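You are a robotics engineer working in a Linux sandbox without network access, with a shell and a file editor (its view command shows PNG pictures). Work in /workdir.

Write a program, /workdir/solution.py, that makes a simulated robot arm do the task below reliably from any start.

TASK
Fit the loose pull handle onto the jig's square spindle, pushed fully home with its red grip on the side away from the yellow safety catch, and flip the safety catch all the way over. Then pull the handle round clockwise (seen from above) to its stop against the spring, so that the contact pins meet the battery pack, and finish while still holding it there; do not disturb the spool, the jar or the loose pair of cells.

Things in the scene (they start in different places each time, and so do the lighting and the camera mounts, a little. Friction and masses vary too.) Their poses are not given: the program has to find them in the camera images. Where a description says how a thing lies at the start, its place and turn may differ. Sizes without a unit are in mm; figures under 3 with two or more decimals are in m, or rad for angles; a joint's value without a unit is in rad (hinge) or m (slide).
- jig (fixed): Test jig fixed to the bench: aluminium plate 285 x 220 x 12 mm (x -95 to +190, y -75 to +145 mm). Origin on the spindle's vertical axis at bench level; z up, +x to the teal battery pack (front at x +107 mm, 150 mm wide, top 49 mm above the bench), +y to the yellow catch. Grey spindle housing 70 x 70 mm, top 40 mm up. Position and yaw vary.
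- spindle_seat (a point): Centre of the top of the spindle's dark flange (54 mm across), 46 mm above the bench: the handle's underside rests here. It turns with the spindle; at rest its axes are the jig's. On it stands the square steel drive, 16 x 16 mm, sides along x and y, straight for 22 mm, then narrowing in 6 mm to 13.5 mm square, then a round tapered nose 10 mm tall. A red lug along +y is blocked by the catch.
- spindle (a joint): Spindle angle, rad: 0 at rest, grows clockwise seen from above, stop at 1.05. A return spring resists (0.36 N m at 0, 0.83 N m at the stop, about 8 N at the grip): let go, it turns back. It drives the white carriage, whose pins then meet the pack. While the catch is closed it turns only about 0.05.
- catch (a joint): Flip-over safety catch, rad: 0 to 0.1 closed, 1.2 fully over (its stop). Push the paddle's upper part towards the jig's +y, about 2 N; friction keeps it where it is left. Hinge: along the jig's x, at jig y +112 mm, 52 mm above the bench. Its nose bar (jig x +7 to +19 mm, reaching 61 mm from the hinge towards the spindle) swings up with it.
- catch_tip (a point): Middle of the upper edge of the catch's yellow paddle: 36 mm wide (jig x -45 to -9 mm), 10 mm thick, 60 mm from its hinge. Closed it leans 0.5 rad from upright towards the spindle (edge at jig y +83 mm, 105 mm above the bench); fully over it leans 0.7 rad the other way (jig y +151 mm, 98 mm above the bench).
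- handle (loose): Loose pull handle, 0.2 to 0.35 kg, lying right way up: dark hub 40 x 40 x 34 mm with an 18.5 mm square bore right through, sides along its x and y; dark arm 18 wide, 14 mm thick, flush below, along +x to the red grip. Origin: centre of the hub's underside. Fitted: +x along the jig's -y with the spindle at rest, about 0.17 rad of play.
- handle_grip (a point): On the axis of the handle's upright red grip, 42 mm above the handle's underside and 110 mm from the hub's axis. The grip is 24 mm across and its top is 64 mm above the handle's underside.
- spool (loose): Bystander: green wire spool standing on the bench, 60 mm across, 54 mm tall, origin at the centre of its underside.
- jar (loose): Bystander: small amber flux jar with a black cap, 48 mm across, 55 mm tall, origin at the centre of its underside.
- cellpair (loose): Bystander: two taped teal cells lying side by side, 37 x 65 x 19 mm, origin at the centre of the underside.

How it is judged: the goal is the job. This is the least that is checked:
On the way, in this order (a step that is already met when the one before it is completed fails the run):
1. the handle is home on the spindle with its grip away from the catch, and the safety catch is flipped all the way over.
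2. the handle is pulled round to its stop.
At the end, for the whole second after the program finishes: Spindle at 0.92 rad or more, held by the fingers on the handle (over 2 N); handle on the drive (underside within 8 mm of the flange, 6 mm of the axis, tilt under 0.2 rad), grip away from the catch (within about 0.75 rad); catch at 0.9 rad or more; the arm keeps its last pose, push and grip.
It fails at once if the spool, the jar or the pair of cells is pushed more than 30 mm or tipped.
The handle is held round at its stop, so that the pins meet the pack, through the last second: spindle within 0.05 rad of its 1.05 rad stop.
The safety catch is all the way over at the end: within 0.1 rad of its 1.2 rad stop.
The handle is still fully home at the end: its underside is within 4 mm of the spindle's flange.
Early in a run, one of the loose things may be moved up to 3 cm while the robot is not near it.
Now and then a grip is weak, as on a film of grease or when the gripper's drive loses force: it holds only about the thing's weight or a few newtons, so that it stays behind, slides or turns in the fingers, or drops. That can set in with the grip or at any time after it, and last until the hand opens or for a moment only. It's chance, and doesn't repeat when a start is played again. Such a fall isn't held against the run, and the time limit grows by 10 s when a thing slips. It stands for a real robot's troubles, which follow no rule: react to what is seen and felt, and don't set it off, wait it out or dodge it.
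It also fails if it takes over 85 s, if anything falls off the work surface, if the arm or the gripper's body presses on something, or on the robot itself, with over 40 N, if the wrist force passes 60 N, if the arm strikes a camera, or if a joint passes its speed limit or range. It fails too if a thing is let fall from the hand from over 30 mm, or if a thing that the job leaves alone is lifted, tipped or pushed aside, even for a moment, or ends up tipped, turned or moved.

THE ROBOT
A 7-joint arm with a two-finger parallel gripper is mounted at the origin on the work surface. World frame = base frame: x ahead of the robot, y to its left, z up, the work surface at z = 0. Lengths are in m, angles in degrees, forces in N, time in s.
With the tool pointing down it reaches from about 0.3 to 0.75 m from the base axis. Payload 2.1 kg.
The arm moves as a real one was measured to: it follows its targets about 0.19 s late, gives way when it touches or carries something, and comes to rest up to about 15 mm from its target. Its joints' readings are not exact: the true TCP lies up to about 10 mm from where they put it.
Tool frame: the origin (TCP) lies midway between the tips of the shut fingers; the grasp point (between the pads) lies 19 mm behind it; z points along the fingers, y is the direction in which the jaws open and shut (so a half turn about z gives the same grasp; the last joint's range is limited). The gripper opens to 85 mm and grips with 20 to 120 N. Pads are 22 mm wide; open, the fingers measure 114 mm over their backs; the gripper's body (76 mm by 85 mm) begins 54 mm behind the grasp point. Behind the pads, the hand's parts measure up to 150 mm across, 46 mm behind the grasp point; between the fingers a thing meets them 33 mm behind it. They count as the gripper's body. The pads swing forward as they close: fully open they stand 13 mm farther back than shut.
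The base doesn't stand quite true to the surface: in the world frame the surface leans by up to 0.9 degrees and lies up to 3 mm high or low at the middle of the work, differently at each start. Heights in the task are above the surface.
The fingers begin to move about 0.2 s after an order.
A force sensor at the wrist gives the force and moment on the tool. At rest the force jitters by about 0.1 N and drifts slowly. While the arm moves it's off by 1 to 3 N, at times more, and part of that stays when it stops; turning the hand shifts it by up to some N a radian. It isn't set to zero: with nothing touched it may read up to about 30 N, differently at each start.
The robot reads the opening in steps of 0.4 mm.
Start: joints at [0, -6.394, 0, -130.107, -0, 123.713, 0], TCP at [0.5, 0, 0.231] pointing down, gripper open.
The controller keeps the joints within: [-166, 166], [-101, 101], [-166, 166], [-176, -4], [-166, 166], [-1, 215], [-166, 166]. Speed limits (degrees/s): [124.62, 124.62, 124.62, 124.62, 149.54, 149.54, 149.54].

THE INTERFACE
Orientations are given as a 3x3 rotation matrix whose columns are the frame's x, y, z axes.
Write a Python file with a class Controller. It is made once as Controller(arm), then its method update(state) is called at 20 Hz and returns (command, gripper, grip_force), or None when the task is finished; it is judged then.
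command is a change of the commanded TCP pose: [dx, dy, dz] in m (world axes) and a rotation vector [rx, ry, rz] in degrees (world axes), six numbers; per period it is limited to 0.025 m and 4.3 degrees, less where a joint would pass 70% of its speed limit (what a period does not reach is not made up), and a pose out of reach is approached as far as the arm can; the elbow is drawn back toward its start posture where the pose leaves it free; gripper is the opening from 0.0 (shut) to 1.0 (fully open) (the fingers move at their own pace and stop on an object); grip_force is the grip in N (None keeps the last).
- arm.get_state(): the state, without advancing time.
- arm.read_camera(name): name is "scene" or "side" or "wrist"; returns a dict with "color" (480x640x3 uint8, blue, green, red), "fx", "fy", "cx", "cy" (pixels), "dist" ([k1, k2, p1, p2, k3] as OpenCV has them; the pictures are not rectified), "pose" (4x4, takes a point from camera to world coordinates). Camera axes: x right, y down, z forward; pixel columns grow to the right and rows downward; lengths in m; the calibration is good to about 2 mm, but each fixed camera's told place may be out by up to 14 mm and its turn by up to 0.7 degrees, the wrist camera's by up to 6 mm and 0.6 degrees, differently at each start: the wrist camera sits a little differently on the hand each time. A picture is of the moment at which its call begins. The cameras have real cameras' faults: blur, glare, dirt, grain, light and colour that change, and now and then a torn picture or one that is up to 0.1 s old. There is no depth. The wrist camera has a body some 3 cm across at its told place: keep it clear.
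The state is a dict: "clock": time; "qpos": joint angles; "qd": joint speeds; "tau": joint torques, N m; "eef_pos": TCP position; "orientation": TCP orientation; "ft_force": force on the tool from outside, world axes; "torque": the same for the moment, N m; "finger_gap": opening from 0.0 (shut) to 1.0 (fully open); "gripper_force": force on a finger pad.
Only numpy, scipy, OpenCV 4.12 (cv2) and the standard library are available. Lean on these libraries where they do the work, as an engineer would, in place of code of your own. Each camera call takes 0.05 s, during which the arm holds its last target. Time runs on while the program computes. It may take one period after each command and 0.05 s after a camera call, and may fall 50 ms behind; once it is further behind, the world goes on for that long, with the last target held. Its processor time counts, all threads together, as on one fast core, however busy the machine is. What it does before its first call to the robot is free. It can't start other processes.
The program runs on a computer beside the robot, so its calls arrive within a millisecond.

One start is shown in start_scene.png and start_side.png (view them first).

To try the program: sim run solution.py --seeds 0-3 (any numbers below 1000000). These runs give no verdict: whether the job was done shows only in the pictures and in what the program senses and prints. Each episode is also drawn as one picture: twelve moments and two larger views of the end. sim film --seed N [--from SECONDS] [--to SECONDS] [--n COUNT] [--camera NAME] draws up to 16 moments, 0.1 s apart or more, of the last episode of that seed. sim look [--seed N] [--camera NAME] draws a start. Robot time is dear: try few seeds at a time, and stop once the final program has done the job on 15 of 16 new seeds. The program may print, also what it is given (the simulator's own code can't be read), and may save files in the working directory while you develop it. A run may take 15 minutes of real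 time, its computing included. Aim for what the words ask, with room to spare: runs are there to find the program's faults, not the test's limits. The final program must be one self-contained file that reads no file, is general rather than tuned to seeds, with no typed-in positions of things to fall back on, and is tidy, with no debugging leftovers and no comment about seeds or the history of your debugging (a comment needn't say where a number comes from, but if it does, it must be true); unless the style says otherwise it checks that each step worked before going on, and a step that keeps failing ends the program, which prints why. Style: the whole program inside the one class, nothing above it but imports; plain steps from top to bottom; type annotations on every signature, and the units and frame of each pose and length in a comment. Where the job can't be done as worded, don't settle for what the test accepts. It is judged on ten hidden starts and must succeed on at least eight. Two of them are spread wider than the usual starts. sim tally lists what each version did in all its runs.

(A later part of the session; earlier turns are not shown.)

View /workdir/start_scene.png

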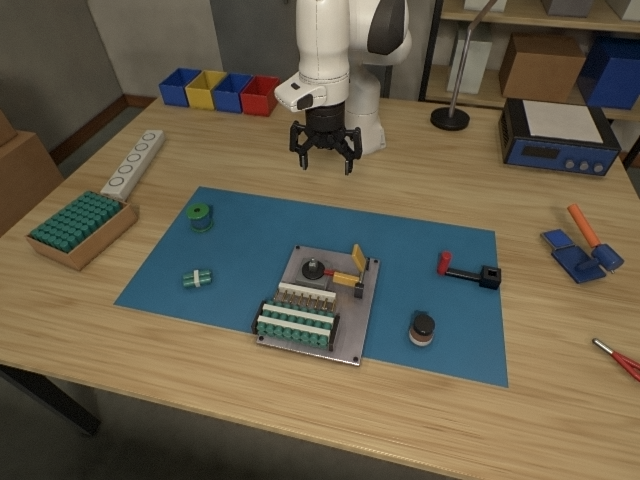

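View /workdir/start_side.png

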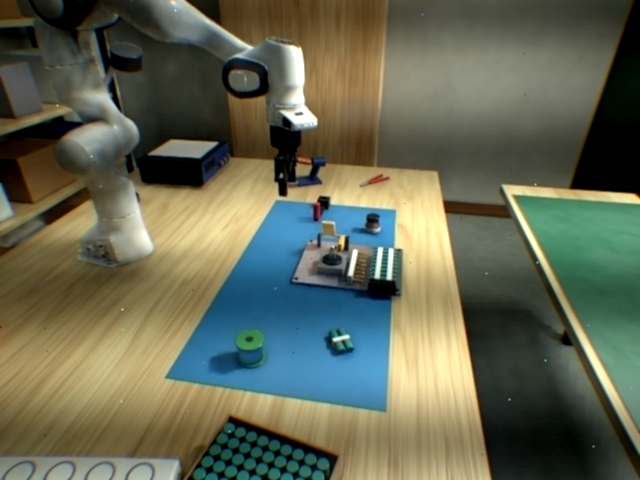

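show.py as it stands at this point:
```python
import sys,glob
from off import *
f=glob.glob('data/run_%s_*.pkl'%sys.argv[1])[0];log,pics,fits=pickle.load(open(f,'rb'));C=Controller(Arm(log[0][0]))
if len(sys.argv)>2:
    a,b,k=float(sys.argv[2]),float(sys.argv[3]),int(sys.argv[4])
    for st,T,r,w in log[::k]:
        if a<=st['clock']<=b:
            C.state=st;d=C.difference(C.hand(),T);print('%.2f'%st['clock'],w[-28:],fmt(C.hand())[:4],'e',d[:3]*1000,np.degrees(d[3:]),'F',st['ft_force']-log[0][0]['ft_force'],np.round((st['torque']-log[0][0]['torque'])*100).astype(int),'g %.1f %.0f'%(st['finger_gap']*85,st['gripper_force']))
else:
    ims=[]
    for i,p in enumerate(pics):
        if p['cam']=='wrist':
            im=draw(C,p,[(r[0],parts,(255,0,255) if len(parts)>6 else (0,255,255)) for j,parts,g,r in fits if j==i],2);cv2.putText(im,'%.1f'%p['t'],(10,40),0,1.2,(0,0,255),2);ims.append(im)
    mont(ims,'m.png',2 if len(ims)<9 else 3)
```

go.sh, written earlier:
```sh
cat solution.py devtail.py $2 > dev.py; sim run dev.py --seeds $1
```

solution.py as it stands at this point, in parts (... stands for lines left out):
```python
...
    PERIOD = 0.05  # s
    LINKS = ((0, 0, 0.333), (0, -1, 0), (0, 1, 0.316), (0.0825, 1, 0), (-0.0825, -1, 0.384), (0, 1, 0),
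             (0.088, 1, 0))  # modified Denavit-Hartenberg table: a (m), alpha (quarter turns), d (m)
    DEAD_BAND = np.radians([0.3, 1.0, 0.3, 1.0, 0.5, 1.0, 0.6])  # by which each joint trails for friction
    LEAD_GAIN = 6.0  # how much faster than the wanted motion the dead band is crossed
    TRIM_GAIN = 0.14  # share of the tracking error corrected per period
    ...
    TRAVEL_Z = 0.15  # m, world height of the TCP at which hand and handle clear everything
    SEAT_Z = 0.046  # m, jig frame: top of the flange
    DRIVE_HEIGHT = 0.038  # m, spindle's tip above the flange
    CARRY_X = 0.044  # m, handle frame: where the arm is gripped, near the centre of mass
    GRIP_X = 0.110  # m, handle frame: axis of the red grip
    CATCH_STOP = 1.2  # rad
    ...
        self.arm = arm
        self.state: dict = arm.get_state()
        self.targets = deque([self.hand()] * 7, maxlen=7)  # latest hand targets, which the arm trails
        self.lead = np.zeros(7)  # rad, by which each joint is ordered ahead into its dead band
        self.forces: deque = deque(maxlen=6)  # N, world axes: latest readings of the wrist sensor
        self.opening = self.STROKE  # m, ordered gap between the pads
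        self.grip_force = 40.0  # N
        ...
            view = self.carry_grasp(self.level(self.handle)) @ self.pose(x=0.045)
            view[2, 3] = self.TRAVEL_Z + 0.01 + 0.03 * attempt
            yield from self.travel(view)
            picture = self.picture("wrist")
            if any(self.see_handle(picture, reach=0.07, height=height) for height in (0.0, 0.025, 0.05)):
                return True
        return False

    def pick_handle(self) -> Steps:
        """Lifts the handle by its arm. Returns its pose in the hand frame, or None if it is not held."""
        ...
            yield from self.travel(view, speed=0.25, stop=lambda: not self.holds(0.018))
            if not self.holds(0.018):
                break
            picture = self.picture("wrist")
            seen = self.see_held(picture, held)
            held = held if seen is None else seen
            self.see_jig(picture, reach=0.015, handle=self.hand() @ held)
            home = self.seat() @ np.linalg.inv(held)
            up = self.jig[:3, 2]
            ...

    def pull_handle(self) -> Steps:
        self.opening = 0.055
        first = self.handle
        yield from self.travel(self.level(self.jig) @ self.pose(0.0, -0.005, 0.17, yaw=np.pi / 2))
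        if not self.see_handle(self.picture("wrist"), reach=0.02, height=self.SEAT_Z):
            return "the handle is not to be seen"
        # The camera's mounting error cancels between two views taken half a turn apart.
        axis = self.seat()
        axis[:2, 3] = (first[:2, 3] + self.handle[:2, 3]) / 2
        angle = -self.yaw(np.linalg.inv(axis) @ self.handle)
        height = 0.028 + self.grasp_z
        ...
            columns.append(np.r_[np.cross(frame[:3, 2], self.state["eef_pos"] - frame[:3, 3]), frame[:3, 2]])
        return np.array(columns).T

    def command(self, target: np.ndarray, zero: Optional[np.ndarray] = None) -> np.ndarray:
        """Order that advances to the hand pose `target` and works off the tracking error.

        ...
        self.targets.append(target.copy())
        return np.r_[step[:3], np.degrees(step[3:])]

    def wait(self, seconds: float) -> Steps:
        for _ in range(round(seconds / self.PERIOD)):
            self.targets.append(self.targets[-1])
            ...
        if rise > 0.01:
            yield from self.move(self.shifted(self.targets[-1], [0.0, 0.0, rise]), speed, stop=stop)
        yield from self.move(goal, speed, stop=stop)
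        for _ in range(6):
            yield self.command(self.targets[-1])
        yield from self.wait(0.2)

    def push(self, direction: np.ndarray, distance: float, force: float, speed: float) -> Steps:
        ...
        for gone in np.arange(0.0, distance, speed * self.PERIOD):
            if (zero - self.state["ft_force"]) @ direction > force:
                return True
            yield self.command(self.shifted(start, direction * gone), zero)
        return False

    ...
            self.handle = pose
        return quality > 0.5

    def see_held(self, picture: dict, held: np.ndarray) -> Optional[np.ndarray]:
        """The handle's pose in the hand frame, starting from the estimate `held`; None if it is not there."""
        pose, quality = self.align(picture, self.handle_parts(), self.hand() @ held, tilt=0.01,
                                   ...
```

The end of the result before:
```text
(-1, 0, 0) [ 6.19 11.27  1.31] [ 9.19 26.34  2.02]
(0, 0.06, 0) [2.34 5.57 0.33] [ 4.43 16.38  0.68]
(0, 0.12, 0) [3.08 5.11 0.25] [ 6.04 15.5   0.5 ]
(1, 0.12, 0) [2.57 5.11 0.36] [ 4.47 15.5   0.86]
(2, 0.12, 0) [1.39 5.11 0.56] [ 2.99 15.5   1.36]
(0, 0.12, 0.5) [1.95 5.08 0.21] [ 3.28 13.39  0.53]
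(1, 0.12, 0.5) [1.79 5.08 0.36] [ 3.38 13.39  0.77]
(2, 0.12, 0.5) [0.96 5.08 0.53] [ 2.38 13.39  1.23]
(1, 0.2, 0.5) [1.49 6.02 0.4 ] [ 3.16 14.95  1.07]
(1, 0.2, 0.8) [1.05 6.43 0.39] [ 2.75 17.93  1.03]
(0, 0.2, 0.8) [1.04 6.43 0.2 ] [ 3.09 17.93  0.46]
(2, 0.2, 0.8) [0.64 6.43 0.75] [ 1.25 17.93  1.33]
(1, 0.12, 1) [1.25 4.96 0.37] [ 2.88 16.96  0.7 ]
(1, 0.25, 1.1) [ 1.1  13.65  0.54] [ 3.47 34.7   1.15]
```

```bash
cd /workdir; cat > ed.py <<'E'
s=open('solution.py').read()
def between(a,b,new):
    global s
    i=s.index(a);j=s.index(b,i);s=s[:i]+new+s[j:]
def rep(a,b):
    global s
    assert a in s,a
    s=s.replace(a,b)
def save(): open('solution.py','w').write(s)
E
python3 - <<'E'
from ed import *
between("    DEAD_BAND =","    STIFFNESS",'''    BOOST = 0.6  # share of the tracking error that is added to the order
    TRIM_GAIN = 0.15  # share of the tracking error that is accumulated in the order per period
''')
rep("        self.lead = np.zeros(7)  # rad, by which each joint is ordered ahead into its dead band\n","        self.error = np.zeros(6)  # last tracking error: shift (m) and rotation vector (rad), world axes\n")
between("    def command(self","    def wait(self",'''    def command(self, target: np.ndarray, zero: Optional[np.ndarray] = None, fine: bool = False) -> np.ndarray:
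        """Order that advances to the hand pose `target` and works off the tracking error.

        Given `zero`, the force reading (N) with nothing touched, the hand gives way to contact like a spring.
        `fine` corrects the position without the elbow, which all but stands still in a descent and so sticks.
        """
        error = np.mean([self.difference(past, self.hand()) for past in list(self.targets)[:-2]], axis=0)
        trim = self.TRIM_GAIN * error
        if zero is not None:
            force = self.state["ft_force"] - zero
            trim[:3] += self.TRIM_GAIN * (force - np.clip(force, -1.5, 1.5)) / self.STIFFNESS
            trim[3:] = 0.0
        correction = trim + self.BOOST * (error - self.error)
        if fine:
            free_joints = self.jacobian()[:, [0, 1, 2, 5]]
            correction = free_joints @ np.linalg.pinv(free_joints[:3]) @ correction[:3]
        step = self.difference(target, self.targets[-1]) + correction
        self.error = error
        self.targets.append(target.copy())
        return np.r_[step[:3], np.degrees(step[3:])]

''')
rep("direction * gone), zero)","direction * gone), zero, fine=direction[2] < -0.5)")
rep("""            picture = self.picture("wrist")
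            self.see_jig(picture, reach=0.015, handle=self.seat())
            self.handle = self.seat()
            if not self.see_handle(picture, reach=0.002, height=self.SEAT_Z):
""","""            if not self.see_fitted(self.picture("wrist")):
""")
rep("first = self.handle","axis = self.seat()")
rep("""        if not self.see_handle(self.picture("wrist"), reach=0.02, height=self.SEAT_Z):
            return "the handle is not to be seen\"""","""        if not self.see_fitted(self.picture("wrist")):
            return "the handle is not to be seen on the spindle\"""")
rep("""        axis = self.seat()
        axis[:2, 3] = (first[:2, 3] + self.handle[:2, 3]) / 2""","""        axis[:2, 3] = (axis[:2, 3] + self.seat()[:2, 3]) / 2""")
rep("    def see_held(",'''    def see_fitted(self, picture: dict) -> bool:
        """Updates the jig's and the handle's poses from a wrist picture. Returns whether it is on the spindle."""
        self.see_jig(picture, reach=0.02, handle=self.seat())
        self.handle = self.seat()
        seen = self.see_handle(picture, reach=0.002, height=self.SEAT_Z)
        offset = np.linalg.inv(self.seat()) @ self.handle
        return seen and np.hypot(*offset[:2, 3]) < 0.007 and abs(self.yaw(offset)) < 0.3

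    def see_held(''')
rep("""        for _ in range(6):
            yield self.command(self.targets[-1])
        yield from self.wait(0.2)""","""        for _ in range(5):
            yield self.command(self.targets[-1])
        yield from self.wait(0.25)""")
rep("/ 1.35)","/ 1.3)")
rep("CARRY_X = 0.044","CARRY_X = 0.046")
save()
E
sh go.sh 0; python3 show.py 3 8 50 4 | cut -c1-170
```

```text
seed 0: ran (51.48 s, 0.38 s of it while the program computed)
  peaks (forces smoothed over 0.04 s; joint_speed as a share of its limit): {'wrist_N': 16.72, 'joint_speed': 0.55}
  printed:
    data/run_3_11377.pkl
      search [510.  64. -20.] 0.65
      search [ 630. -218.  100.] 0.64
      3.2 jig [531.8  56.4  10.2 -16.6  -0.7   0.1] q 0.64 s 0.88  
      7.0 handle [ 642.6 -235.4    9.    98.9    0.4   -0.1] q 0.57 s 0.87  
      13.7 handle [ 633.8 -230.5   33.5   97.6   -1.     0.8] q 0.46 s 0.87 inhand [-41.8   3.7   2.5  -1.3  -0.8   0.4]
    14.3 s: could not fit the handle: it did not stay in the fingers.
      15.8 handle [ 630.4 -231.8    7.6   92.4   -0.2   -0.2] q 0.80 s 0.83  
      20.1 handle [ 626.8 -228.7   34.5   92.2   -0.7   -0. ] q 0.53 s 0.83 inhand [-43.3   2.3   4.2  -0.1  -0.5  -0.3]
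      24.4 handle [ 521.1   16.3  141.2 -107.    -0.7   -0.4] q 0.57 s 0.83 inhand [-43.9   2.2   5.5   0.2  -0.4  -0.4]
      24.4 jig [531.8  57.8   9.9 -16.7  -0.2   0.2] q 0.56 s 0.55  
    short 0.004263847761935848
      30.7 jig [531.6  56.3  10.2 -17.   -0.5   0.4] q 0.56 s 0.58  
      30.7 handle [ 532.    55.3   56.  -106.6   -0.3    0.3] q 0.76 s 0.80  
    height -0.00020435945908860165
    catch 1.2
      40.8 jig [533.8  65.9  11.7 -17.1  -1.3   0.7] q 0.53 s 0.45  
      40.8 handle [ 533.    64.    58.  -106.5   -0.1    0.7] q 0.80 s 0.72  
    reached 1.4296318818212947 1.5205806833559752
    Done: the handle is held at its stop.
seed 0 drawn, picture: /workdir/pics/film_4_0.png
1 run
8.18 fit_handle/pick_handle/move [ 640.7 -190.6   66.2   99.3] e [ 5.2 -0.7 27.2] [-0.2 -0.   0.4] F [-5. -3.  1.] [  2 -22  -6] g 44.2 0
8.38 fit_handle/pick_handle/push [ 637.3 -189.8   39.9   99.2] e [1.8 0.1 4.6] [0.  0.3 0.3] F [-5.1 -4.3 -1.1] [  0 -19  -5] g 44.2 0
8.57 fit_handle/pick_handle/push [ 636.  -190.8   30.8   99.1] e [ 0.5 -0.9  0.5] [0.  0.4 0.2] F [-4.8 -3.8 -0.2] [ -1 -16  -4] g 44.2 0
8.78 fit_handle/pick_handle/push [ 636.7 -190.5   31.1   99.1] e [ 1.2 -0.6  5.8] [-0.   0.3  0.3] F [-4.2 -3.7 -0. ] [  0 -21  -6] g 44.2 0
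8.97 fit_handle/pick_handle/push [ 636.5 -190.2   30.6   99.2] e [ 1.  -0.3 10.3] [-0.1  0.4  0.3] F [-4.6 -4.1  0.6] [  0 -23  -5] g 44.2 0
9.18 fit_handle/pick_handle/push [ 635.6 -190.4   24.5   99.2] e [ 0.  -0.4  9.3] [-0.1  0.5  0.3] F [-4.8 -3.8  0.4] [  0 -22  -4] g 44.2 0
9.38 fit_handle/pick_handle/push [ 634.9 -190.2   15.4   99.2] e [-0.6 -0.2  5.1] [-0.1  0.5  0.3] F [-4.6 -3.6  0. ] [  1 -23  -5] g 44.2 0
9.57 fit_handle/pick_handle/push [ 635.  -189.8   10.9   99.2] e [-0.5  0.1  5.7] [-0.2  0.5  0.3] F [-4.6 -3.8 -0.2] [  1 -21  -6] g 44.2 0
9.78 fit_handle/pick_handle/push [ 635.4 -189.8    8.3   99.2] e [-0.2  0.1  8.1] [-0.2  0.4  0.3] F [-4.7 -3.8  0.3] [  0 -22  -5] g 44.2 0
9.97 fit_handle/pick_handle/move [ 635.7 -189.9    6.    99.1] e [0.1 0.1 5.2] [-0.2  0.3  0.2] F [-7.4 -3.   6.5] [22 34 -2] g 44.2 3
10.18 fit_handle/pick_handle/move [ 635.7 -189.8    6.    99. ] e [ 0.1  0.1 -0.9] [-0.1  0.3  0.1] F [-7.2 -2.9  6.1] [24 40 -1] g 44.2 3
10.38 fit_handle/pick_handle/move [ 635.7 -189.8    6.    98.9] e [ 0.1  0.1 -3.9] [-0.   0.2  0. ] F [-7.2 -3.   5.9] [25 40  0] g 44.2 3
10.57 fit_handle/pick_handle/move [ 635.7 -189.8    6.    98.9] e [ 0.2  0.1 -3.9] [0.  0.2 0. ] F [-7.7 -2.9  5.6] [27 47 -1] g 44.2 3
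10.78 fit_handle/pick_handle/move [ 635.7 -189.8    6.1   98.9] e [ 0.2  0.1 -3.8] [0.  0.2 0. ] F [-7.3 -2.8  4.3] [26 45  0] g 44.2 2
10.97 fit_handle/pick_handle/move [ 635.8 -189.8    6.1   98.9] e [ 0.2  0.1 -3.8] [0.  0.2 0. ] F [-7.2 -3.1  3.1] [25 43 -2] g 44.2 1
11.18 fit_handle/pick_handle/move [ 637.9 -190.9    6.8   98.8] e [ 2.3 -0.9 -3.1] [-0.1 -0.2 -0. ] F [-5.2 -3.7 -0.1] [ -1 -20  -5] g 44.2 0
11.38 fit_handle/pick_handle/move [ 638.1 -191.1    6.9   98.8] e [ 2.5 -1.1 -3. ] [-0.1 -0.3 -0. ] F [-5.  -4.  -0.3] [  1 -17  -4] g 44.2 0
11.57 fit_handle/pick_handle/move [ 638.2 -190.7    7.    98.9] e [ 2.7 -0.7 -2.9] [-0.1 -0.3 -0. ] F [-4.9 -3.7 -0. ] [  0 -19  -4] g 44.2 0
11.78 fit_handle/pick_handle/move [ 638.7 -190.8    8.    98.9] e [ 3.1 -0.9 -1.9] [-0.1 -0.4 -0. ] F [-4.6 -3.8  0.2] [  1 -18  -5] g 44.2 0
11.97 andle/pick_handle/close/wait [ 638.1 -190.9    9.    98.9] e [ 2.6 -0.9 -0.9] [-0.1 -0.4 -0. ] F [-4.4 -4.  -0.2] [  0 -20  -5] g 44.2 0
12.18 andle/pick_handle/close/wait [ 637.1 -190.6    9.1   98.9] e [ 1.6 -0.6 -0.8] [-0.1 -0.3 -0. ] F [-4.6 -3.8 -0.2] [  0 -19  -5] g 38.2 0
12.38 andle/pick_handle/close/wait [ 636.8 -190.6    9.9   98.9] e [ 1.2 -0.7 -0. ] [-0.1 -0.3 -0. ] F [-4.7 -3.5 -2.2] [  5 -19  -4] g 15.3 90
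12.57 ndle/pick_handle/travel/move [ 636.3 -190.4    9.5   98.9] e [ 0.7 -0.5 -3. ] [-0.1 -0.3  0. ] F [-4.3 -3.7  0.2] [ -4 -22  -7] g 15.3 90
12.78 ndle/pick_handle/travel/move [ 636.3 -190.4    9.7   98.9] e [  0.8  -0.5 -16.9] [-0.1 -0.3  0. ] F [-4.8 -3.7 -2.5] [ -2 -19  -5] g 15.3 90
12.97 ndle/pick_handle/travel/move [ 635.7 -190.    15.1   98.8] e [  0.2  -0.1 -16.9] [-0.  -0.1 -0. ] F [-4.3 -3.9 -3.3] [  5 -18  -5] g 15.3 90
13.18 it_handle/pick_handle/travel [ 636.8 -190.3   30.1   98.9] e [ 1.3 -0.3 -1.8] [-0.1 -0.1 -0. ] F [-4.6 -3.5 -2.1] [  6 -20  -5] g 15.3 90
13.38 ndle/pick_handle/travel/wait [ 636.8 -190.2   36.    98.9] e [ 1.3 -0.2  4.1] [-0.1 -0.2 -0. ] F [-4.4 -3.6 -2.5] [  4 -25  -5] g 15.3 90
13.57 ndle/pick_handle/travel/wait [ 632.  -188.9   32.    98.9] e [-3.5  1.   0.1] [0.1 0.4 0. ] F [-4.9 -3.7 -3.3] [  6 -18  -5] g 15.3 90
13.93 ndle/pick_handle/let_go/wait [ 630.9 -188.7   31.1   98.9] e [-4.6  1.3 -0.8] [0.1 0.5 0. ] F [-4.5 -3.8 -2.7] [  5 -23  -6] g 15.3 90
14.12 ndle/pick_handle/let_go/wait [ 631.4 -188.9   32.1   98.9] e [-4.2  1.1  0.2] [0.1 0.4 0. ] F [-4.9 -3.5  0. ] [  0 -18  -5] g 35.9 0
14.32 ndle/find_handle/travel/move [ 632.  -189.1   33.6   98.9] e [-3.5  0.8 -1.1] [0.  0.3 0. ] F [-4.6 -3.5  0. ] [ -1 -21  -5] g 44.2 0
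14.53 ndle/find_handle/travel/move [ 632.7 -189.3   35.3   98.9] e [ -2.8   0.6 -38.8] [-0.   0.1  0. ] F [-4.9 -3.4 -0.5] [  1 -17  -5] g 44.2 0
14.72 ndle/find_handle/travel/move [ 636.2 -190.8   59.4   98.9] e [  0.6  -0.9 -73.8] [-0.2 -0.1  0. ] F [-5.  -4.5 -1.9] [ -1 -20  -5] g 44.2 0
14.93 ndle/find_handle/travel/move [ 638.8 -192.   122.2   98.8] e [  4.  -7. -29.] [-0.2 -0.2 -0.1] F [-4.2 -5.   0.2] [ -1 -24  -5] g 44.2 0
15.12 ndle/find_handle/travel/move [ 636.3 -187.1  163.1   98.9] e [  7.7 -41.6   3.1] [-0.2 -0.6  0. ] F [-5.2 -5.   2.5] [-17 -16  -5] g 44.2 0
15.32 it_handle/find_handle/travel [ 630.5 -155.1  156.   100.1] e [ 2.  -9.6 -4. ] [0.4 0.7 1.2] F [-5.7 -2.4 -1. ] [ 12 -21  -6] g 44.2 0
15.53 ndle/find_handle/travel/wait [ 628.4 -138.8  151.6   99.7] e [-0.2  6.7 -8.4] [0.4 1.1 0.8] F [-4.9 -2.9 -0.7] [  9 -27  -6] g 44.2 0
15.88 fit_handle/pick_handle/move [ 626.8 -144.   162.    99.1] e [-1.7  6.3  9.4] [0.1 0.4 1. ] F [-4.7 -3.6  0.3] [ -1 -20  -5] g 44.2 0
16.07 fit_handle/pick_handle/move [ 624.4 -146.1  157.1   98.8] e [-4.1 30.  44.6] [0.  0.5 4.8] F [-4.4 -2.8  1.6] [ 11 -19  -4] g 44.2 0
16.27 fit_handle/pick_handle/move [ 623.1 -167.1  128.3   95.6] e [-5.3 18.8 31.9] [-0.   0.1  3.2] F [-3.9 -4.3  0.3] [ -1 -25  -6] g 44.2 0
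16.48 fit_handle/pick_handle/move [ 619.4 -186.6   91.8   93.1] e [-9.1 -0.8 13. ] [0.1 0.5 0.7] F [-5.4 -4.2 -1.3] [-14 -16  -6] g 44.2 0
16.68 fit_handle/pick_handle/move [ 625.1 -186.2   80.5   92.4] e [-3.3 -0.4 30.4] [0.1 0.2 0. ] F [-4.8 -2.8  0.8] [ -2 -20  -5] g 44.2 0
16.88 fit_handle/pick_handle/move [ 628.5 -183.9   65.1   92.4] e [ 0.   1.9 27.5] [ 0.  -0.2  0. ] F [-4.1 -3.1  1.1] [  1 -21  -6] g 44.2 0
17.07 fit_handle/pick_handle/move [ 626.6 -183.5   38.3   92.4] e [-1.8  2.3  3.9] [0.1 0.2 0. ] F [-4.4 -3.6 -0.3] [ -2 -17  -5] g 44.2 0
17.27 fit_handle/pick_handle/move [ 628.1 -184.    29.7   92.4] e [-0.3  1.8  2.8] [0.1 0.2 0. ] F [-4.6 -3.2 -0.6] [ -2 -17  -6] g 44.2 0
17.48 fit_handle/pick_handle/move [ 631.1 -185.5   32.3   92.4] e [ 2.7  0.4 13.1] [-0.  -0.2 -0. ] F [-4.7 -3.   0.1] [ -1 -16  -5] g 44.2 0
17.68 fit_handle/pick_handle/move [ 629.9 -185.9   25.5   92.3] e [ 1.4 -0.1 13.8] [ 0.  -0.  -0.1] F [-5.2 -2.7  0.2] [ -2 -18  -5] g 44.2 0
17.88 fit_handle/pick_handle/move [ 628.7 -185.7   11.8   92.3] e [0.2 0.1 3.3] [ 0.   0.1 -0.1] F [-4.4 -2.8 -0.7] [ -1 -19  -6] g 44.2 0
18.07 fit_handle/pick_handle/move [ 628.1 -185.6    6.5   92.3] e [-0.3  0.2 -2. ] [ 0.   0.1 -0.1] F [-4.6 -2.9  0.4] [  0 -17  -5] g 44.2 0
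18.27 andle/pick_handle/close/wait [ 629.3 -186.     7.4   92.3] e [ 0.9 -0.1 -1.1] [-0.  -0.  -0.1] F [-4.7 -3.2  0.1] [ -1 -20  -4] g 44.2 0
18.48 andle/pick_handle/close/wait [ 629.4 -186.     7.5   92.3] e [ 1.  -0.2 -1. ] [-0.  -0.1 -0.1] F [-4.6 -3.3  0.1] [ -1 -18  -6] g 44.2 0
18.68 andle/pick_handle/close/wait [ 630.8 -186.4    8.3   92.3] e [ 2.3 -0.6 -0.2] [-0.1 -0.3 -0.1] F [-6.  -2.1  5.1] [31 30  0] g 16.5 54
18.88 ndle/pick_handle/travel/move [ 631.1 -186.6    8.6   92.3] e [ 2.6 -0.7 -0.8] [-0.1 -0.3 -0.1] F [-5.1 -3.1 -1.1] [  4 -14  -5] g 15.3 91
19.07 ndle/pick_handle/travel/move [ 631.1 -186.6    8.6   92.3] e [  2.6  -0.7 -13.1] [-0.1 -0.3 -0.1] F [-4.9 -3.3 -1. ] [  3 -14  -6] g 15.3 91
19.27 ndle/pick_handle/travel/move [ 631.5 -186.7    9.6   92.3] e [  3.1  -0.9 -20.9] [-0.1 -0.4 -0.1] F [-5.1 -3.1 -3.6] [  6 -17  -5] g 15.3 90
19.48 it_handle/pick_handle/travel [ 632.1 -186.8   20.    92.3] e [  3.7  -1.  -10.5] [-0.1 -0.4 -0.1] F [-5.1 -3.3 -3.4] [  6 -18  -6] g 15.3 90
19.68 it_handle/pick_handle/travel [ 632.4 -186.9   32.9   92.3] e [ 3.9 -1.   2.4] [-0.1 -0.3 -0.1] F [-4.8 -3.  -2.5] [  6 -18  -6] g 15.3 90
19.88 ndle/pick_handle/travel/wait [ 630.3 -186.2   32.7   92.3] e [ 1.9 -0.4  2.2] [ 0.  -0.1 -0.1] F [-5.3 -3.5 -3.2] [  6 -17  -6] g 15.3 90
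20.23 dle/place_handle/travel/move [ 627.3 -185.4   30.2   92.3] e [ -1.2   0.4 -11.9] [ 0.1  0.3 -0.1] F [-4.7 -2.9 -2.7] [  4 -21  -6] g 15.3 90
20.43 dle/place_handle/travel/move [ 629.1 -185.9   34.9   92.3] e [  0.6  -0.1 -47.9] [ 0.  -0.1 -0.1] F [-4.5 -3.1 -4.3] [  4 -24  -6] g 15.3 90
20.62 dle/place_handle/travel/move [ 630.4 -186.1   66.2   92.3] e [  1.9  -0.3 -57.4] [ 0.1 -0.1 -0.1] F [-4.3 -3.8 -5.3] [  4 -20  -6] g 15.3 90
20.82 dle/place_handle/travel/move [ 631.  -186.1  119.8   92.3] e [  2.9  -0.7 -15.4] [ 0.  -0.3  0.5] F [-5.1 -3.6 -1.4] [  3 -23  -7] g 15.3 90
21.02 dle/place_handle/travel/move [ 628.7 -185.3  144.7   92. ] e [ 5.9 -6.9  9.5] [-0.  -0.5  8.8] F [-4.9 -2.9 -0.6] [  6 -16  -3] g 15.3 90
21.23 dle/place_handle/travel/move [ 620.  -181.7  134.8   85.3] e [  6.1 -15.2  -0.4] [ 0.4  0.7 16.9] F [-3.4 -3.7 -2.7] [ -3 -19  -5] g 15.3 90
21.43 dle/place_handle/travel/move [ 617.  -171.4  127.6   72.7] e [ 12.  -16.9  -7.7] [ 0.2  0.9 19. ] F [-3.7 -1.5 -3.6] [ -3 -27  -5] g 15.3 90
21.62 dle/place_handle/travel/move [ 613.3 -156.3  132.8   58. ] e [ 17.3 -13.7  -2.4] [-0.4  0.3 19. ] F [-2.6 -0.5 -2.8] [  7 -27  -6] g 15.3 90
21.82 dle/place_handle/travel/move [ 599.3 -145.2  138.6   42.9] e [ 12.2 -14.4   3.4] [-0.5  0.3 18.6] F [-1.6 -0.3 -2.7] [  5 -12  -5] g 15.3 90
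22.02 dle/place_handle/travel/move [ 586.9 -136.   135.9   28. ] e [  8.8 -17.2   0.7] [-0.5  0.2 18.5] F [-2.6  0.1 -2.6] [-2 -8 -4] g 15.3 90
22.23 dle/place_handle/travel/move [ 579.9 -121.9  132.9   13.3] e [ 10.7 -14.9  -2.3] [-0.6  0.3 18.5] F [-0.7  0.1 -2.9] [  4 -11  -1] g 15.3 90
22.43 dle/place_handle/travel/move [ 572.8 -108.4  135.1   -1.5] e [ 12.6 -13.4  -0.1] [-0.6  0.2 18.5] F [ 0.4  0.8 -2.7] [  7 -10   0] g 15.3 90
22.62 dle/place_handle/travel/move [562.4 -98.7 136.6 -16.4] e [ 11.1 -15.6   1.4] [-0.5  0.1 18.3] F [-0.2 -1.2 -2.6] [ 3 -4  3] g 15.3 90
22.82 dle/place_handle/travel/move [552.4 -86.1 135.1 -31.2] e [ 10.  -14.9  -0.1] [-0.4  0.1 18.3] F [ 2.2  0.1 -3.4] [ 5 -3  6] g 15.3 90
23.02 dle/place_handle/travel/move [544.3 -71.5 134.4 -45.9] e [ 10.9 -12.2  -0.8] [-0.2  0.1 18.2] F [ 1.4 -0.9 -3.4] [10 -3  7] g 15.3 90
23.23 dle/place_handle/travel/move [535.6 -60.2 135.2 -60.8] e [ 11.2 -12.8  -0. ] [ 0.   0.1 18.1] F [ 2.1 -1.9 -2.7] [ 9 -3 10] g 15.3 90
23.43 dle/place_handle/travel/move [525.8 -50.5 135.4 -75.6] e [ 10.3 -15.    0.2] [-0.1  0.3 18.1] F [ 3.2 -3.2 -2.3] [10 -4 11] g 15.3 90
23.62 dle/place_handle/travel/move [516.5 -38.4 135.  -90.1] e [  7.8 -11.9  -0.2] [-0.3  0.5 14.6] F [ 4.  -4.2 -2.7] [15 -5 12] g 15.3 90
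23.82 t_handle/place_handle/travel [ 509.4  -26.9  135.1 -101.6] e [ 1.7 -1.8 -0.1] [-0.3  0.5  4.9] F [ 4.  -4.6 -2.6] [26 -4 10] g 15.3 90
24.02 dle/place_handle/travel/wait [ 506.2  -24.7  135.9 -106.1] e [-1.4  0.3  0.7] [-0.3  0.2  0.5] F [ 2.5 -5.  -3.3] [20 -5 14] g 15.3 90
24.23 dle/place_handle/travel/wait [ 506.   -24.8  136.  -107.1] e [-1.6  0.3  0.8] [-0.3  0.1 -0.5] F [ 3.2 -5.5 -2.8] [19 -7 13] g 15.3 90
24.62 fit_handle/place_handle/move [ 506.1  -25.   135.9 -107.3] e [-3.1 -6.9  3.2] [-0.3  0.2 -0.6] F [ 3.1 -6.  -2.7] [13 -6 12] g 15.3 90
24.82 fit_handle/place_handle/move [ 507.   -19.8  135.7 -106.7] e [ -5.5 -17.5   8.9] [-0.4  0.3  0.1] F [ 2.6 -5.7 -3.6] [12 -3 13] g 15.3 90
25.02 fit_handle/place_handle/move [ 508.4   -7.7  133.2 -106.3] e [ -7.2 -19.9  11.8] [-0.5  0.1  0.6] F [ 2.9 -6.  -3.1] [15  0 13] g 15.3 90
25.23 fit_handle/place_handle/push [ 510.7    6.5  125.1 -106.6] e [-5.7 -9.8  5.1] [-0.5  0.   0.3] F [ 3.4 -6.  -2.7] [22  0 13] g 15.3 90
25.43 fit_handle/place_handle/push [ 512.    14.   117.4 -106.7] e [-4.5 -2.3  3.5] [-0.5 -0.   0.3] F [ 2.7 -5.1 -3.6] [22  1 14] g 15.3 90
25.62 fit_handle/place_handle/push [ 515.3   14.5  115.6 -106.6] e [-1.3 -1.8  7.7] [-0.5 -0.6  0.3] F [ 2.7 -5.9 -2.6] [17  1 13] g 15.3 90
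25.82 fit_handle/place_handle/push [ 516.3   15.1  111.9 -106.6] e [-0.2 -1.3 10. ] [-0.5 -0.7  0.3] F [ 2.4 -5.7 -2.5] [16  4 14] g 15.3 90
26.02 fit_handle/place_handle/push [ 516.6   16.1  103.8 -106.5] e [-0.1 -0.2  7.9] [-0.5 -0.6  0.5] F [ 2.4 -5.5 -2.6] [18  3 14] g 15.3 90
26.23 fit_handle/place_handle/push [ 516.8   16.2   96.4 -106.4] e [ 0.2 -0.1  6.5] [-0.5 -0.5  0.5] F [ 2.5 -5.7 -3. ] [17  3 14] g 15.3 90
26.43 fit_handle/place_handle/push [ 517.2   16.3   91.8 -106.4] e [ 0.5 -0.1  7.9] [-0.6 -0.5  0.5] F [ 2.8 -5.9 -3. ] [17  3 12] g 15.3 90
26.62 fit_handle/place_handle/push [ 517.4   16.6   86.6 -106.4] e [0.7 0.2 8.7] [-0.6 -0.4  0.5] F [ 2.5 -5.5 -2.6] [17  3 14] g 15.3 90
26.82 fit_handle/place_handle/push [ 517.2   16.7   79.6 -106.4] e [0.5 0.3 7.7] [-0.6 -0.3  0.5] F [ 2.1 -5.9 -3. ] [18  1 14] g 15.3 90
27.02 fit_handle/place_handle/push [ 518.2   16.9   75.6 -106.4] e [1.5 0.5 9.7] [-0.6 -0.5  0.5] F [ 3.  -5.9 -1.9] [11 -6 16] g 15.3 90
27.23 fit_handle/place_handle/push [ 517.2   17.3   69.2 -106.4] e [0.4 1.  9.2] [-0.6 -0.2  0.5] F [ 2.9 -4.7 -2.5] [37 -5 13] g 15.3 90
27.43 fit_handle/place_handle/push [ 516.9   17.6   60.  -106.4] e [0.1 1.2 6.1] [-0.7 -0.1  0.5] F [ 3.  -4.4 -2.8] [47 -8 13] g 15.3 90
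27.62 fit_handle/place_handle/push [ 517.    17.7   54.7 -106.5] e [0.2 1.2 6.8] [-0.7 -0.1  0.5] F [ 2.1 -4.7  0. ] [51  4 15] g 15.3 91
27.82 fit_handle/place_handle/push [ 518.2   17.3   54.5 -106.5] e [ 1.4  0.9 12.5] [-0.7 -0.4  0.4] F [ 1.6 -4.4  2.7] [63 20 17] g 15.3 91
28.02 fit_handle/place_handle/move [ 518.3   17.3   54.1 -106.5] e [ 1.4  0.8 14.1] [-0.6 -0.4  0.4] F [-0.9 -4.5  9.9] [68 90 27] g 15.3 92
28.23 fit_handle/place_handle/move [ 518.4   17.2   53.9 -106.5] e [0.8 0.4 7.3] [-0.3 -0.2  0.2] F [-2.4 -4.3 14.7] [ 82 126  33] g 15.3 93
28.43 fit_handle/place_handle/move [ 518.4   17.3   53.8 -106.5] e [0.1 0.1 0.7] [ 0.  -0.1 -0. ] F [-2.8 -4.5 15.9] [ 81 139  37] g 15.3 93
28.62 dle/place_handle/let_go/wait [ 518.4   17.3   53.8 -106.5] e [ 0.   0.  -0.4] [ 0.1 -0.1 -0. ] F [-2.8 -4.4 15.7] [ 77 138  36] g 15.3 93
28.82 dle/place_handle/let_go/wait [ 518.3   17.3   53.1 -106.6] e [-0.1  0.  -1.1] [ 0.1 -0.1 -0. ] F [ 2.2 -6.   1.4] [25  0 13] g 21.3 0
29.02 dle/place_handle/let_go/wait [ 515.7   15.4   38.8 -106.7] e [ -2.7  -1.9 -15.4] [ 0.   0.4 -0.2] F [ 3.  -4.7  0.1] [24 -2 14] g 40.0 0
29.23 ndle/seat_handle/travel/move [ 514.3   14.8   32.8 -106.8] e [ -4.   -2.5 -37.3] [ 0.   0.7 -0.3] F [ 1.6 -6.  -0.9] [23 13 13] g 40.0 0
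29.43 ndle/seat_handle/travel/move [ 523.8   16.4   51.9 -106.7] e [  5.5  -0.8 -71.5] [ 0.1 -0.5 -0.2] F [ 2.8 -5.8 -0.4] [26 -1 14] g 40.0 0
29.62 ndle/seat_handle/travel/move [ 526.5   17.8  105.  -106.6] e [  8.1   0.6 -45. ] [ 0.2 -0.2 -0.1] F [ 2.2 -4.1 -1.5] [25 -5 14] g 40.0 0
29.82 ndle/seat_handle/travel/move [ 522.    18.   152.6 -106.6] e [ 10.9  26.7 -13.3] [ 0.2 -1.2 -0. ] F [ 3.2 -4.   2.3] [26  0 15] g 40.0 0
30.02 ndle/seat_handle/travel/move [ 512.8    4.   162.8 -107.5] e [ 11.9  48.9 -25.5] [ 0.1 -0.8 -0.8] F [ 2.  -3.7 -0.4] [45  0 13] g 40.0 0
30.23 it_handle/seat_handle/travel [ 503.3  -39.6  173.8 -107.8] e [  3.2   7.9 -16.1] [ 0.1  0.  -1.1] F [ 3.1 -7.1 -0.9] [ 1 -4 14] g 40.0 0
30.43 ndle/seat_handle/travel/wait [ 499.   -51.8  190.4 -107.4] e [-1.2 -4.3  0.6] [ 0.3 -0.3 -0.6] F [ 2.8 -6.5  0. ] [11 -2 13] g 40.0 0
30.62 flip_catch/move [ 498.4  -43.6  195.7 -106.4] e [-2.   1.5  6.3] [ 0.3 -0.4  0.3] F [ 2.4 -5.6 -0.1] [25 -4 13] g 40.0 0
30.98 flip_catch/move [ 497.9  -42.3  194.6 -106.3] e [ -6.  -30.7  12.2] [ 0.2 -0.1  0.5] F [ 2.4 -5.7  0.7] [21 -4 13] g 40.0 0
31.18 flip_catch/move [ 497.4  -27.4  186.8 -106.6] e [-12.6 -73.2  16.2] [0.  0.9 0.4] F [ 2.2 -7.6 -0.1] [-7 -2 13] g 12.0 0
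31.38 flip_catch/move [ 503.8   33.1  173.9 -106.5] e [-11.6 -62.9  13.8] [-0.2  0.6  0.5] F [ 2.6 -5.8 -0.7] [23 -9 12] g 0.0 0
31.57 flip_catch/move [ 506.2   92.7  161.7 -106.5] e [-10.8 -17.6   5.5] [-0.   0.4  0.6] F [ 2.1 -3.4 -0.1] [49 -1 13] g 0.0 0
31.77 flip_catch/move [ 513.5  105.3  156.8 -107. ] e [-3.5 -5.  14.7] [0.1 0.3 0. ] F [ 3.2 -5.   0.2] [25 -6 13] g 0.0 0
31.98 flip_catch/move [ 519.1  104.4  147.9 -107.3] e [ 2.1 -5.9 29.8] [ 0.   0.  -0.2] F [ 2.2 -5.9  0.6] [18 -5 12] g 0.0 0
32.17 flip_catch/move [ 520.7  109.4  126.5 -107.1] e [ 3.8 -1.  26.3] [ 0.   0.1 -0.1] F [ 2.6 -5.2  1.3] [24 -7 13] g 0.0 0
32.38 flip_catch/move [ 518.2  111.5  101.5 -107. ] e [1.2 1.2 4.4] [ 0.   0.4 -0. ] F [ 2.7 -5.6 -0.7] [26 -4 14] g 0.0 0
32.58 flip_catch/move [ 518.4  109.1   94.3 -107.2] e [ 1.4 -1.2 -2.8] [-0.   0.3 -0.2] F [ 3.  -5.8  0.6] [21 -9 13] g 0.0 0
32.77 flip_catch/move [ 519.3  110.    94.6 -107.1] e [ 2.3 -0.3 -2.5] [-0.   0.1 -0.1] F [ 2.8 -5.7  0.7] [22 -4 12] g 0.0 0
32.98 flip_catch/move [ 519.1  111.5   94.9 -106.9] e [ 2.1  1.2 -2.2] [-0.   0.1  0.1] F [ 2.4 -5.4  0.2] [25 -2 12] g 0.0 0
33.17 flip_catch/move [ 520.   110.3   96.3 -107. ] e [ 3.   0.  -0.8] [-0.1 -0.1 -0. ] F [ 3.1 -5.5  0.2] [22 -4 13] g 0.0 0
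33.38 flip_catch/push [ 519.3  109.8   96.8 -107.1] e [ 1.7 -2.7 -0.3] [-0.1 -0.1 -0.1] F [ 2.8 -5.5  0.3] [22 -4 13] g 0.0 0
33.58 flip_catch/push [ 517.9  111.5   96.7 -106.9] e [-2.4 -9.6 -0.6] [-0.2 -0.1  0.1] F [ 3.  -5.6 -0.1] [20 -1 14] g 0.0 0
33.77 flip_catch/push [ 516.4  118.1   96.7 -106.8] e [ -6.5 -11.5  -0.6] [-0.1 -0.1  0.2] F [ 3.4 -5.8  0.1] [23 -4 13] g 0.0 0
33.98 flip_catch/push [ 517.1  126.9   98.7 -106.8] e [ -8.4 -11.4   1.4] [-0.1 -0.4  0.2] F [ 2.4 -6.  -0. ] [22  0 13] g 0.0 0
34.17 flip_catch/push [ 522.7  135.8  102.8 -106.8] e [ -5.5 -11.    5.4] [ 0.1 -1.   0.2] F [ 2.4 -6.1  0.5] [22  0 14] g 0.0 0
34.38 flip_catch/push [ 525.4  140.8  101.5 -107. ] e [ -5.4 -14.7   4.1] [ 0.1 -0.8  0. ] F [ 1.2 -8.7  3.3] [-51  43  14] g 0.0 2
34.58 flip_catch/push [ 529.1  149.4   99.9 -107. ] e [ -4.3 -14.8   2.3] [ 0.1 -0.8 -0. ] F [ 1.5 -8.4  2.3] [-32  19  13] g -0.0 1
34.77 flip_catch/push [ 533.1  163.4   98.5 -106.9] e [-3.  -9.3  0.9] [ 0.3 -1.   0.1] F [ 3.1 -6.3  2.1] [-12   6  13] g -0.0 1
34.98 flip_catch/push [ 535.3  171.    98.  -106.9] e [ -3.4 -10.3   0.4] [ 0.2 -0.8  0.1] F [ 2.  -7.5  1.3] [-20  18  13] g -0.0 1
35.17 flip_catch/push [ 537.2  177.5   97.2 -107. ] e [ -4.1 -12.4  -0.5] [ 0.2 -0.7  0. ] F [ 2.5 -8.   0.2] [-31   8  13] g -0.0 1
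35.38 flip_catch/push [ 539.7  186.    95.1 -107. ] e [ -4.3 -12.6  -2.7] [ 0.1 -0.6  0. ] F [ 2.7 -7.7 -0.6] [-39  12  12] g 0.0 1
35.58 flip_catch/push [ 541.5  192.2   95.5 -107. ] e [ -5.1 -14.9  -2.4] [-0.2 -0.3  0. ] F [  1.1 -11.1  -0.4] [-123   45   14] g 0.0 2
35.77 flip_catch/move [ 541.8  192.7   95.8 -107.1] e [ -6.5 -19.9  -2.6] [-0.7  0.2 -0.1] F [ -0.8 -15.1  -0.1] [-238  100   16] g 0.0 4
35.98 flip_catch/move [ 542.   193.1   96.  -107.2] e [-1.9 -5.8 -9.3] [-1.   0.6 -0.1] F [ -2.8 -19.7   0.2] [-355  146   20] g 0.0 6
36.17 flip_catch/move [ 542.2  192.9   96.2 -107.2] e [  3.8  11.6 -18.1] [-0.7  0.6 -0.1] F [ -3.7 -16.7  -1.3] [-277  164   20] g 0.0 4
36.38 flip_catch/travel/move [ 549.2  198.5  107.5 -106.9] e [ 11.8  20.1 -33.9] [-0.2 -0.8  0.2] F [ 2.7 -5.3 -0.2] [33 -3 14] g 0.0 0
36.58 flip_catch/travel/move [ 551.9  197.2  133.4 -107.3] e [ 13.7  42.  -24.2] [ 0.  -1.9 -0.2] F [ 3.  -4.2 -0.4] [36  3 13] g 0.0 0
36.77 flip_catch/travel/move [ 546.5  167.8  158.8 -107.3] e [  6.9  51.2 -11.4] [-0.5 -1.1 -0.3] F [ 2.1 -2.6  1.4] [44  1 14] g 0.0 0
36.98 flip_catch/travel [ 544.9  119.5  169.5 -107.5] e [ 5.4  2.9 -0.6] [-0.2 -0.5 -0.5] F [ 3.6 -7.9  0.8] [-7 -7 14] g 0.0 0
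37.17 flip_catch/travel/wait [ 540.1  116.2  170.2 -107.1] e [ 0.5 -0.4  0.1] [ 0.  -0.3 -0.1] F [ 2.5 -6.2  0.3] [20 -2 12] g 0.0 0
37.52 pull_handle/travel/move [ 537.2  123.9  169.3 -106.3] e [-2.2  7.9 -1. ] [ 0.1 -0.1 -1.2] F [ 2.8 -5.7  0.1] [24 -5 13] g 0.0 0
37.73 pull_handle/travel/move [ 538.1  120.1  169.3 -105.5] e [-0.8  8.2 -1.6] [  0.1  -0.1 -11.4] F [ 2.9 -5.7  0.2] [24 -2 11] g 6.0 0
37.92 pull_handle/travel/move [539.  111.7 169.6 -97.1] e [ 0.9  5.1 -2.1] [  0.    0.  -17.6] F [ 3.2 -5.8  0.2] [20 -4 12] g 35.6 0
38.12 pull_handle/travel/move [538.4 107.3 171.1 -83.7] e [ 1.1  6.  -1.5] [ -0.1   0.2 -19. ] F [ 2.8 -4.7  1.1] [19 -3 13] g 55.0 0
38.33 pull_handle/travel/move [538.3 104.1 172.9 -68.8] e [ 1.8  8.1 -0.4] [ -0.    0.3 -18.7] F [ 3.9 -2.5  0.7] [20 -1 11] g 55.0 0
38.52 pull_handle/travel/move [538.9  98.  174.  -54. ] e [ 3.2  7.3 -0.1] [ -0.    0.3 -18.6] F [ 2.9 -2.3  0.6] [15 -1  9] g 55.0 0
38.73 pull_handle/travel/move [538.   92.4 174.2 -39.3] e [ 3.   7.  -0.7] [ -0.    0.4 -18.6] F [ 2.5 -0.8 -0.4] [ 9 -1  7] g 55.0 0
38.92 pull_handle/travel/move [535.5  88.2 175.  -24.5] e [ 1.2  8.2 -0.8] [ -0.    0.4 -18.5] F [ 2.1 -0.6  0.4] [ 9 -1  4] g 55.0 0
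39.12 pull_handle/travel/move [534.2  82.5 176.5  -9.8] e [ 0.7  7.7 -0.1] [  0.    0.3 -18.5] F [ 0.1  0.3 -0.3] [ 5 -1  1] g 55.0 0
39.33 pull_handle/travel/move [533.2  76.3 177.1   4.9] e [ 0.5  6.8 -0.3] [  0.    0.3 -18.5] F [-0.9  1.  -0.3] [ 0 -2  0] g 55.0 0
39.52 pull_handle/travel/move [532.1  71.4 177.4  19.7] e [ 0.2  7.3 -0.8] [  0.    0.4 -18.4] F [-1.5  0.4 -0. ] [ 0 -5 -3] g 55.0 0
39.73 pull_handle/travel/move [531.4  66.3 178.4  34.4] e [ 0.2  7.5 -0.7] [  0.    0.3 -18.4] F [-1.7 -0.3  0.6] [-2 -9 -4] g 55.0 0
39.92 pull_handle/travel/move [530.6  60.4 179.4  49.1] e [ 0.2  6.7 -0.5] [  0.    0.3 -17.8] F [-2.9 -0.8  0.5] [ -5 -12  -6] g 55.0 0
40.12 pull_handle/travel/move [529.7  55.1 179.9  63.1] e [-0.4  3.6 -0.3] [ 0.1  0.3 -9.9] F [-4.2 -1.1 -0.1] [ -4 -14  -5] g 55.0 0
40.33 pull_handle/travel [529.2  52.2 180.3  71. ] e [-0.9  0.7  0.1] [ 0.1  0.2 -2. ] F [-4.1 -1.6 -0.2] [ -5 -16  -5] g 55.0 0
40.52 pull_handle/travel/wait [529.   52.1 180.5  73.2] e [-1.1  0.6  0.3] [0.1 0.2 0.3] F [-4.2 -1.7  0.3] [ -3 -17  -6] g 55.0 0
40.93 pull_handle/move [529.   52.1 180.4  73.8] e [0.8 6.6 2.5] [0.1 0.3 0.7] F [-4.3 -1.6  0.4] [ -2 -17  -5] g 55.0 0
41.13 pull_handle/move [528.4  49.  178.9  73.4] e [11.6 39.7 14.5] [-0.   0.4  0.2] F [-4.4 -0.3  0.9] [ 11 -21  -8] g 55.0 0
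41.33 pull_handle/move [522.2  19.7 167.7  73. ] e [18.7 52.6 18.9] [-0.2  0.4 -0.4] F [-3.8  0.   0.6] [ 12 -20  -8] g 55.0 0
41.53 pull_handle/move [507.1 -31.3 150.3  73.1] e [ 7.3 13.7  6.9] [-0.3  0.5 -0.4] F [-4.3 -4.4  0.2] [-23 -12  -5] g 55.0 0
41.73 pull_handle/move [497.5 -47.5 143.5  73.5] e [-2.4 -2.5 11.7] [-0.3  0.2 -0.1] F [-4.8 -2.5  0.1] [-11  -8  -5] g 55.0 0
41.93 pull_handle/move [497.5 -42.  140.2  74.1] e [-2.6  2.9 28.4] [-0.3 -0.4  0.5] F [-3.9 -1.8  1. ] [  4 -13  -4] g 55.0 0
42.13 pull_handle/move [495.7 -41.9 124.3  73.9] e [-4.6  2.9 31.6] [-0.3 -0.5  0.3] F [-4.3 -2.6  0.5] [-1 -8 -6] g 55.0 0
42.33 pull_handle/move [496.4 -43.8  98.   73.6] e [-4.   0.9 13.8] [-0.1 -0.1  0. ] F [-3.9 -2.8 -0.2] [ -3 -13  -5] g 55.0 0
42.53 pull_handle/move [496.  -45.6  81.2  73.6] e [-4.3 -0.9 -3.1] [-0.2  0.3  0. ] F [-4.9 -2.3 -0.9] [ -4 -12  -8] g 55.0 0
42.73 pull_handle/move [499.8 -44.6  82.7  73.6] e [-0.5  0.1 -1.5] [-0.1 -0.1  0.1] F [-4.1 -1.9  0.4] [ -2 -14  -6] g 55.0 0
42.93 pull_handle/move [502.4 -44.4  84.5  73.6] e [2.1 0.3 0.2] [-0.1 -0.4  0. ] F [-4.4 -1.6 -0. ] [ -3 -12  -6] g 55.0 0
43.13 pull_handle/move [502.4 -45.3  84.5  73.5] e [ 2.  -0.6  0.2] [-0.  -0.4 -0.1] F [-4.4 -2.   0.3] [ -5 -10  -6] g 55.0 0
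43.33 pull_handle/move [502.4 -44.9  84.5  73.5] e [ 2.  -0.2  0.2] [-0.  -0.4 -0. ] F [-4.1 -1.8  0.6] [ -2 -11  -5] g 55.0 0
43.53 pull_handle/move [502.4 -44.4  84.4  73.5] e [2.  0.3 0.2] [ 0.  -0.4  0. ] F [-4.3 -1.8  0.2] [ -3 -11  -5] g 55.0 0
43.73 pull_handle/close/wait [502.3 -44.8  84.4  73.5] e [ 1.9 -0.1  0.1] [ 0.  -0.3 -0.1] F [-4.5 -1.6  0.3] [ -3 -10  -7] g 55.0 0
43.93 pull_handle/close/wait [501.7 -44.7  84.2  73.5] e [ 1.3 -0.  -0.1] [ 0.1 -0.2 -0.1] F [-4.2 -1.8 -0.1] [ -4 -12  -4] g 55.0 0
44.13 pull_handle/close/wait [501.6 -44.5  84.2  73.5] e [ 1.3  0.2 -0.1] [ 0.1 -0.2 -0. ] F [-4.3 -2.1  0.1] [ -4 -12  -7] g 26.9 0
44.33 pull_handle [501.6 -44.5  84.1  73.5] e [ 3.6 -0.5  2. ] [ 0.1 -0.2  1.2] F [-4.5 -2.1  0.4] [ -2 -13  -5] g 22.8 40
44.53 pull_handle [501.1 -44.5  83.8  73.2] e [12.4 -4.   1.8] [ 0.1 -0.2  6.1] F [-3.8 -1.6  1.6] [  6 -18  -3] g 22.8 40
44.73 pull_handle [495.5 -43.2  82.4  69.8] e [15.7 -6.9  0.5] [0.2 0.2 7.8] F [-5.3 -1.6  4.1] [51 10 21] g 22.8 40
44.93 pull_handle [484.4 -37.9  83.2  64.2] e [13.1 -6.6  1.3] [0.3 0.4 7.5] F [-3.1  0.2  1.9] [ 37 -35  -1] g 22.8 40
45.13 pull_handle [476.  -33.1  83.3  59.1] e [12.7 -7.7  1.5] [ 0.3 -0.1  7.5] F [-2.8 -1.6  2.9] [  7 -66  21] g 22.8 40
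45.33 pull_handle [467.9 -28.1  83.2  54.1] e [12.1 -9.1  1.4] [ 0.3 -0.1  7.7] F [-1.6 -1.1  2.5] [-15 -64  22] g 22.8 40
45.53 pull_handle [459.7 -21.7  83.1  48.8] e [10.7 -9.9  1.4] [ 0.3 -0.2  7.5] F [-2.1 -2.5  2.7] [-36 -67  20] g 22.8 40
45.73 pull_handle [452.2 -14.7  83.1  43.6] e [  9.4 -10.6   1.4] [ 0.4 -0.3  7.4] F [-1.4 -2.1  3.2] [-55 -67  19] g 22.8 40
45.93 pull_handle [445.5  -7.3  83.1  38.4] e [  8.2 -11.4   1.4] [ 0.4 -0.3  7.4] F [-1.8 -2.6  3. ] [-75 -62  20] g 22.8 40
46.13 pull_handle [439.4   0.8  83.1  33.2] e [  6.9 -12.    1.4] [ 0.4 -0.4  7.3] F [-1.5 -3.2  3.8] [-91 -53  21] g 22.8 40
46.33 pull_handle [434.2   9.4  83.2  28. ] e [  5.5 -12.6   1.5] [ 0.4 -0.4  7.3] F [-1.5 -3.9  2.7] [-109  -44   22] g 22.8 40
46.53 pull_handle [429.7  18.3  83.2  22.8] e [  4.1 -13.    1.5] [ 0.4 -0.4  7.3] F [-1.5 -3.9  4.2] [-121  -31   24] g 22.8 40
46.73 pull_handle [426.   27.7  83.3  17.6] e [  2.7 -13.3   1.6] [ 0.3 -0.3  7.3] F [-2.8 -3.9  5. ] [-132  -18   25] g 22.8 40
46.93 pull_handle [423.2  37.3  83.4  12.5] e [  1.2 -13.5   1.7] [ 0.3 -0.3  7.3] F [-1.7 -3.8  4.9] [-140   -5   27] g 22.8 40
47.13 pull_handle [421.4  46.9  83.5   7.6] e [-0.4 -7.2  1.8] [ 0.3 -0.2  4.1] F [-2.2 -4.9  5.4] [-157    5   22] g 22.8 40
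47.33 pull_handle [420.8  51.7  83.6   4.9] e [-0.9 -5.7  1.8] [ 0.3 -0.2  3.1] F [-2.1 -4.5  5.6] [-137   20   33] g 22.8 40
47.53 pull_handle [420.4  55.4  83.6   3. ] e [-1.2 -5.3  1.8] [ 0.3 -0.2  3. ] F [-1.3 -5.1  4.4] [-143    1   31] g 22.8 40
47.73 pull_handle [420.2  58.6  83.7   1.3] e [-1.4 -5.4  1.9] [ 0.4 -0.3  3. ] F [-1.2 -4.4  4.2] [-141   -7   33] g 22.8 40
47.93 pull_handle [420.1  61.9  83.8  -0.4] e [-1.6 -5.4  2. ] [ 0.4 -0.4  3. ] F [ 0.5 -4.2  3.5] [-142  -19   34] g 22.8 40
48.13 pull_handle [420.2  65.2  84.1  -2.2] e [-1.8 -5.3  2.2] [ 0.4 -0.5  3. ] F [ 0.7 -4.8  1.8] [-143  -33   35] g 22.8 40
48.33 pull_handle [420.3  68.   84.1  -3.8] e [-2.  -5.9  2.2] [ 0.4 -0.5  3. ] F [-0.6 -5.9  3.7] [-176   12   50] g 22.8 40
48.53 pull_handle [420.5  70.2  84.   -5.2] e [-2.3 -6.9  2.1] [ 0.4 -0.5  3.3] F [-3.  -6.9  5. ] [-204   52   68] g 22.8 40
48.73 pull_handle [420.7  72.6  84.   -6.7] e [-2.7 -7.8  2.1] [ 0.3 -0.5  3.5] F [-3.6 -7.9  5.8] [-228   91   84] g 22.8 40
48.93 pull_handle [421.1  74.9  84.1  -8.4] e [-2.8 -8.8  2.2] [ 0.2 -0.5  3.6] F [-5.6 -9.7  7.3] [-277  155   79] g 22.8 40
49.13 pull_handle [421.5  75.5  84.1 -10.4] e [ -3.2 -11.4   2.2] [ 0.1 -0.5  3.3] F [ -5.8 -10.6   7.4] [-303  146   86] g 22.8 40
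49.33 pull_handle/wait [421.9  77.8  84.2 -12. ] e [-3.  -9.8  2.3] [ 0.  -0.3  2.1] F [ -6.2 -11.9   7.7] [-346  167   85] g 22.8 40
49.53 pull_handle/wait [422.1  78.1  84.3 -12.7] e [-2.9 -9.5  2.4] [-0.  -0.2  1.4] F [ -6.3 -12.9   7.4] [-356  162   86] g 22.8 40
49.73  [422.1  78.   84.3 -13. ] e [-2.8 -9.7  2.3] [-0.  -0.2  1.1] F [ -6.2 -12.6   7.4] [-354  164   77] g 22.8 40
```

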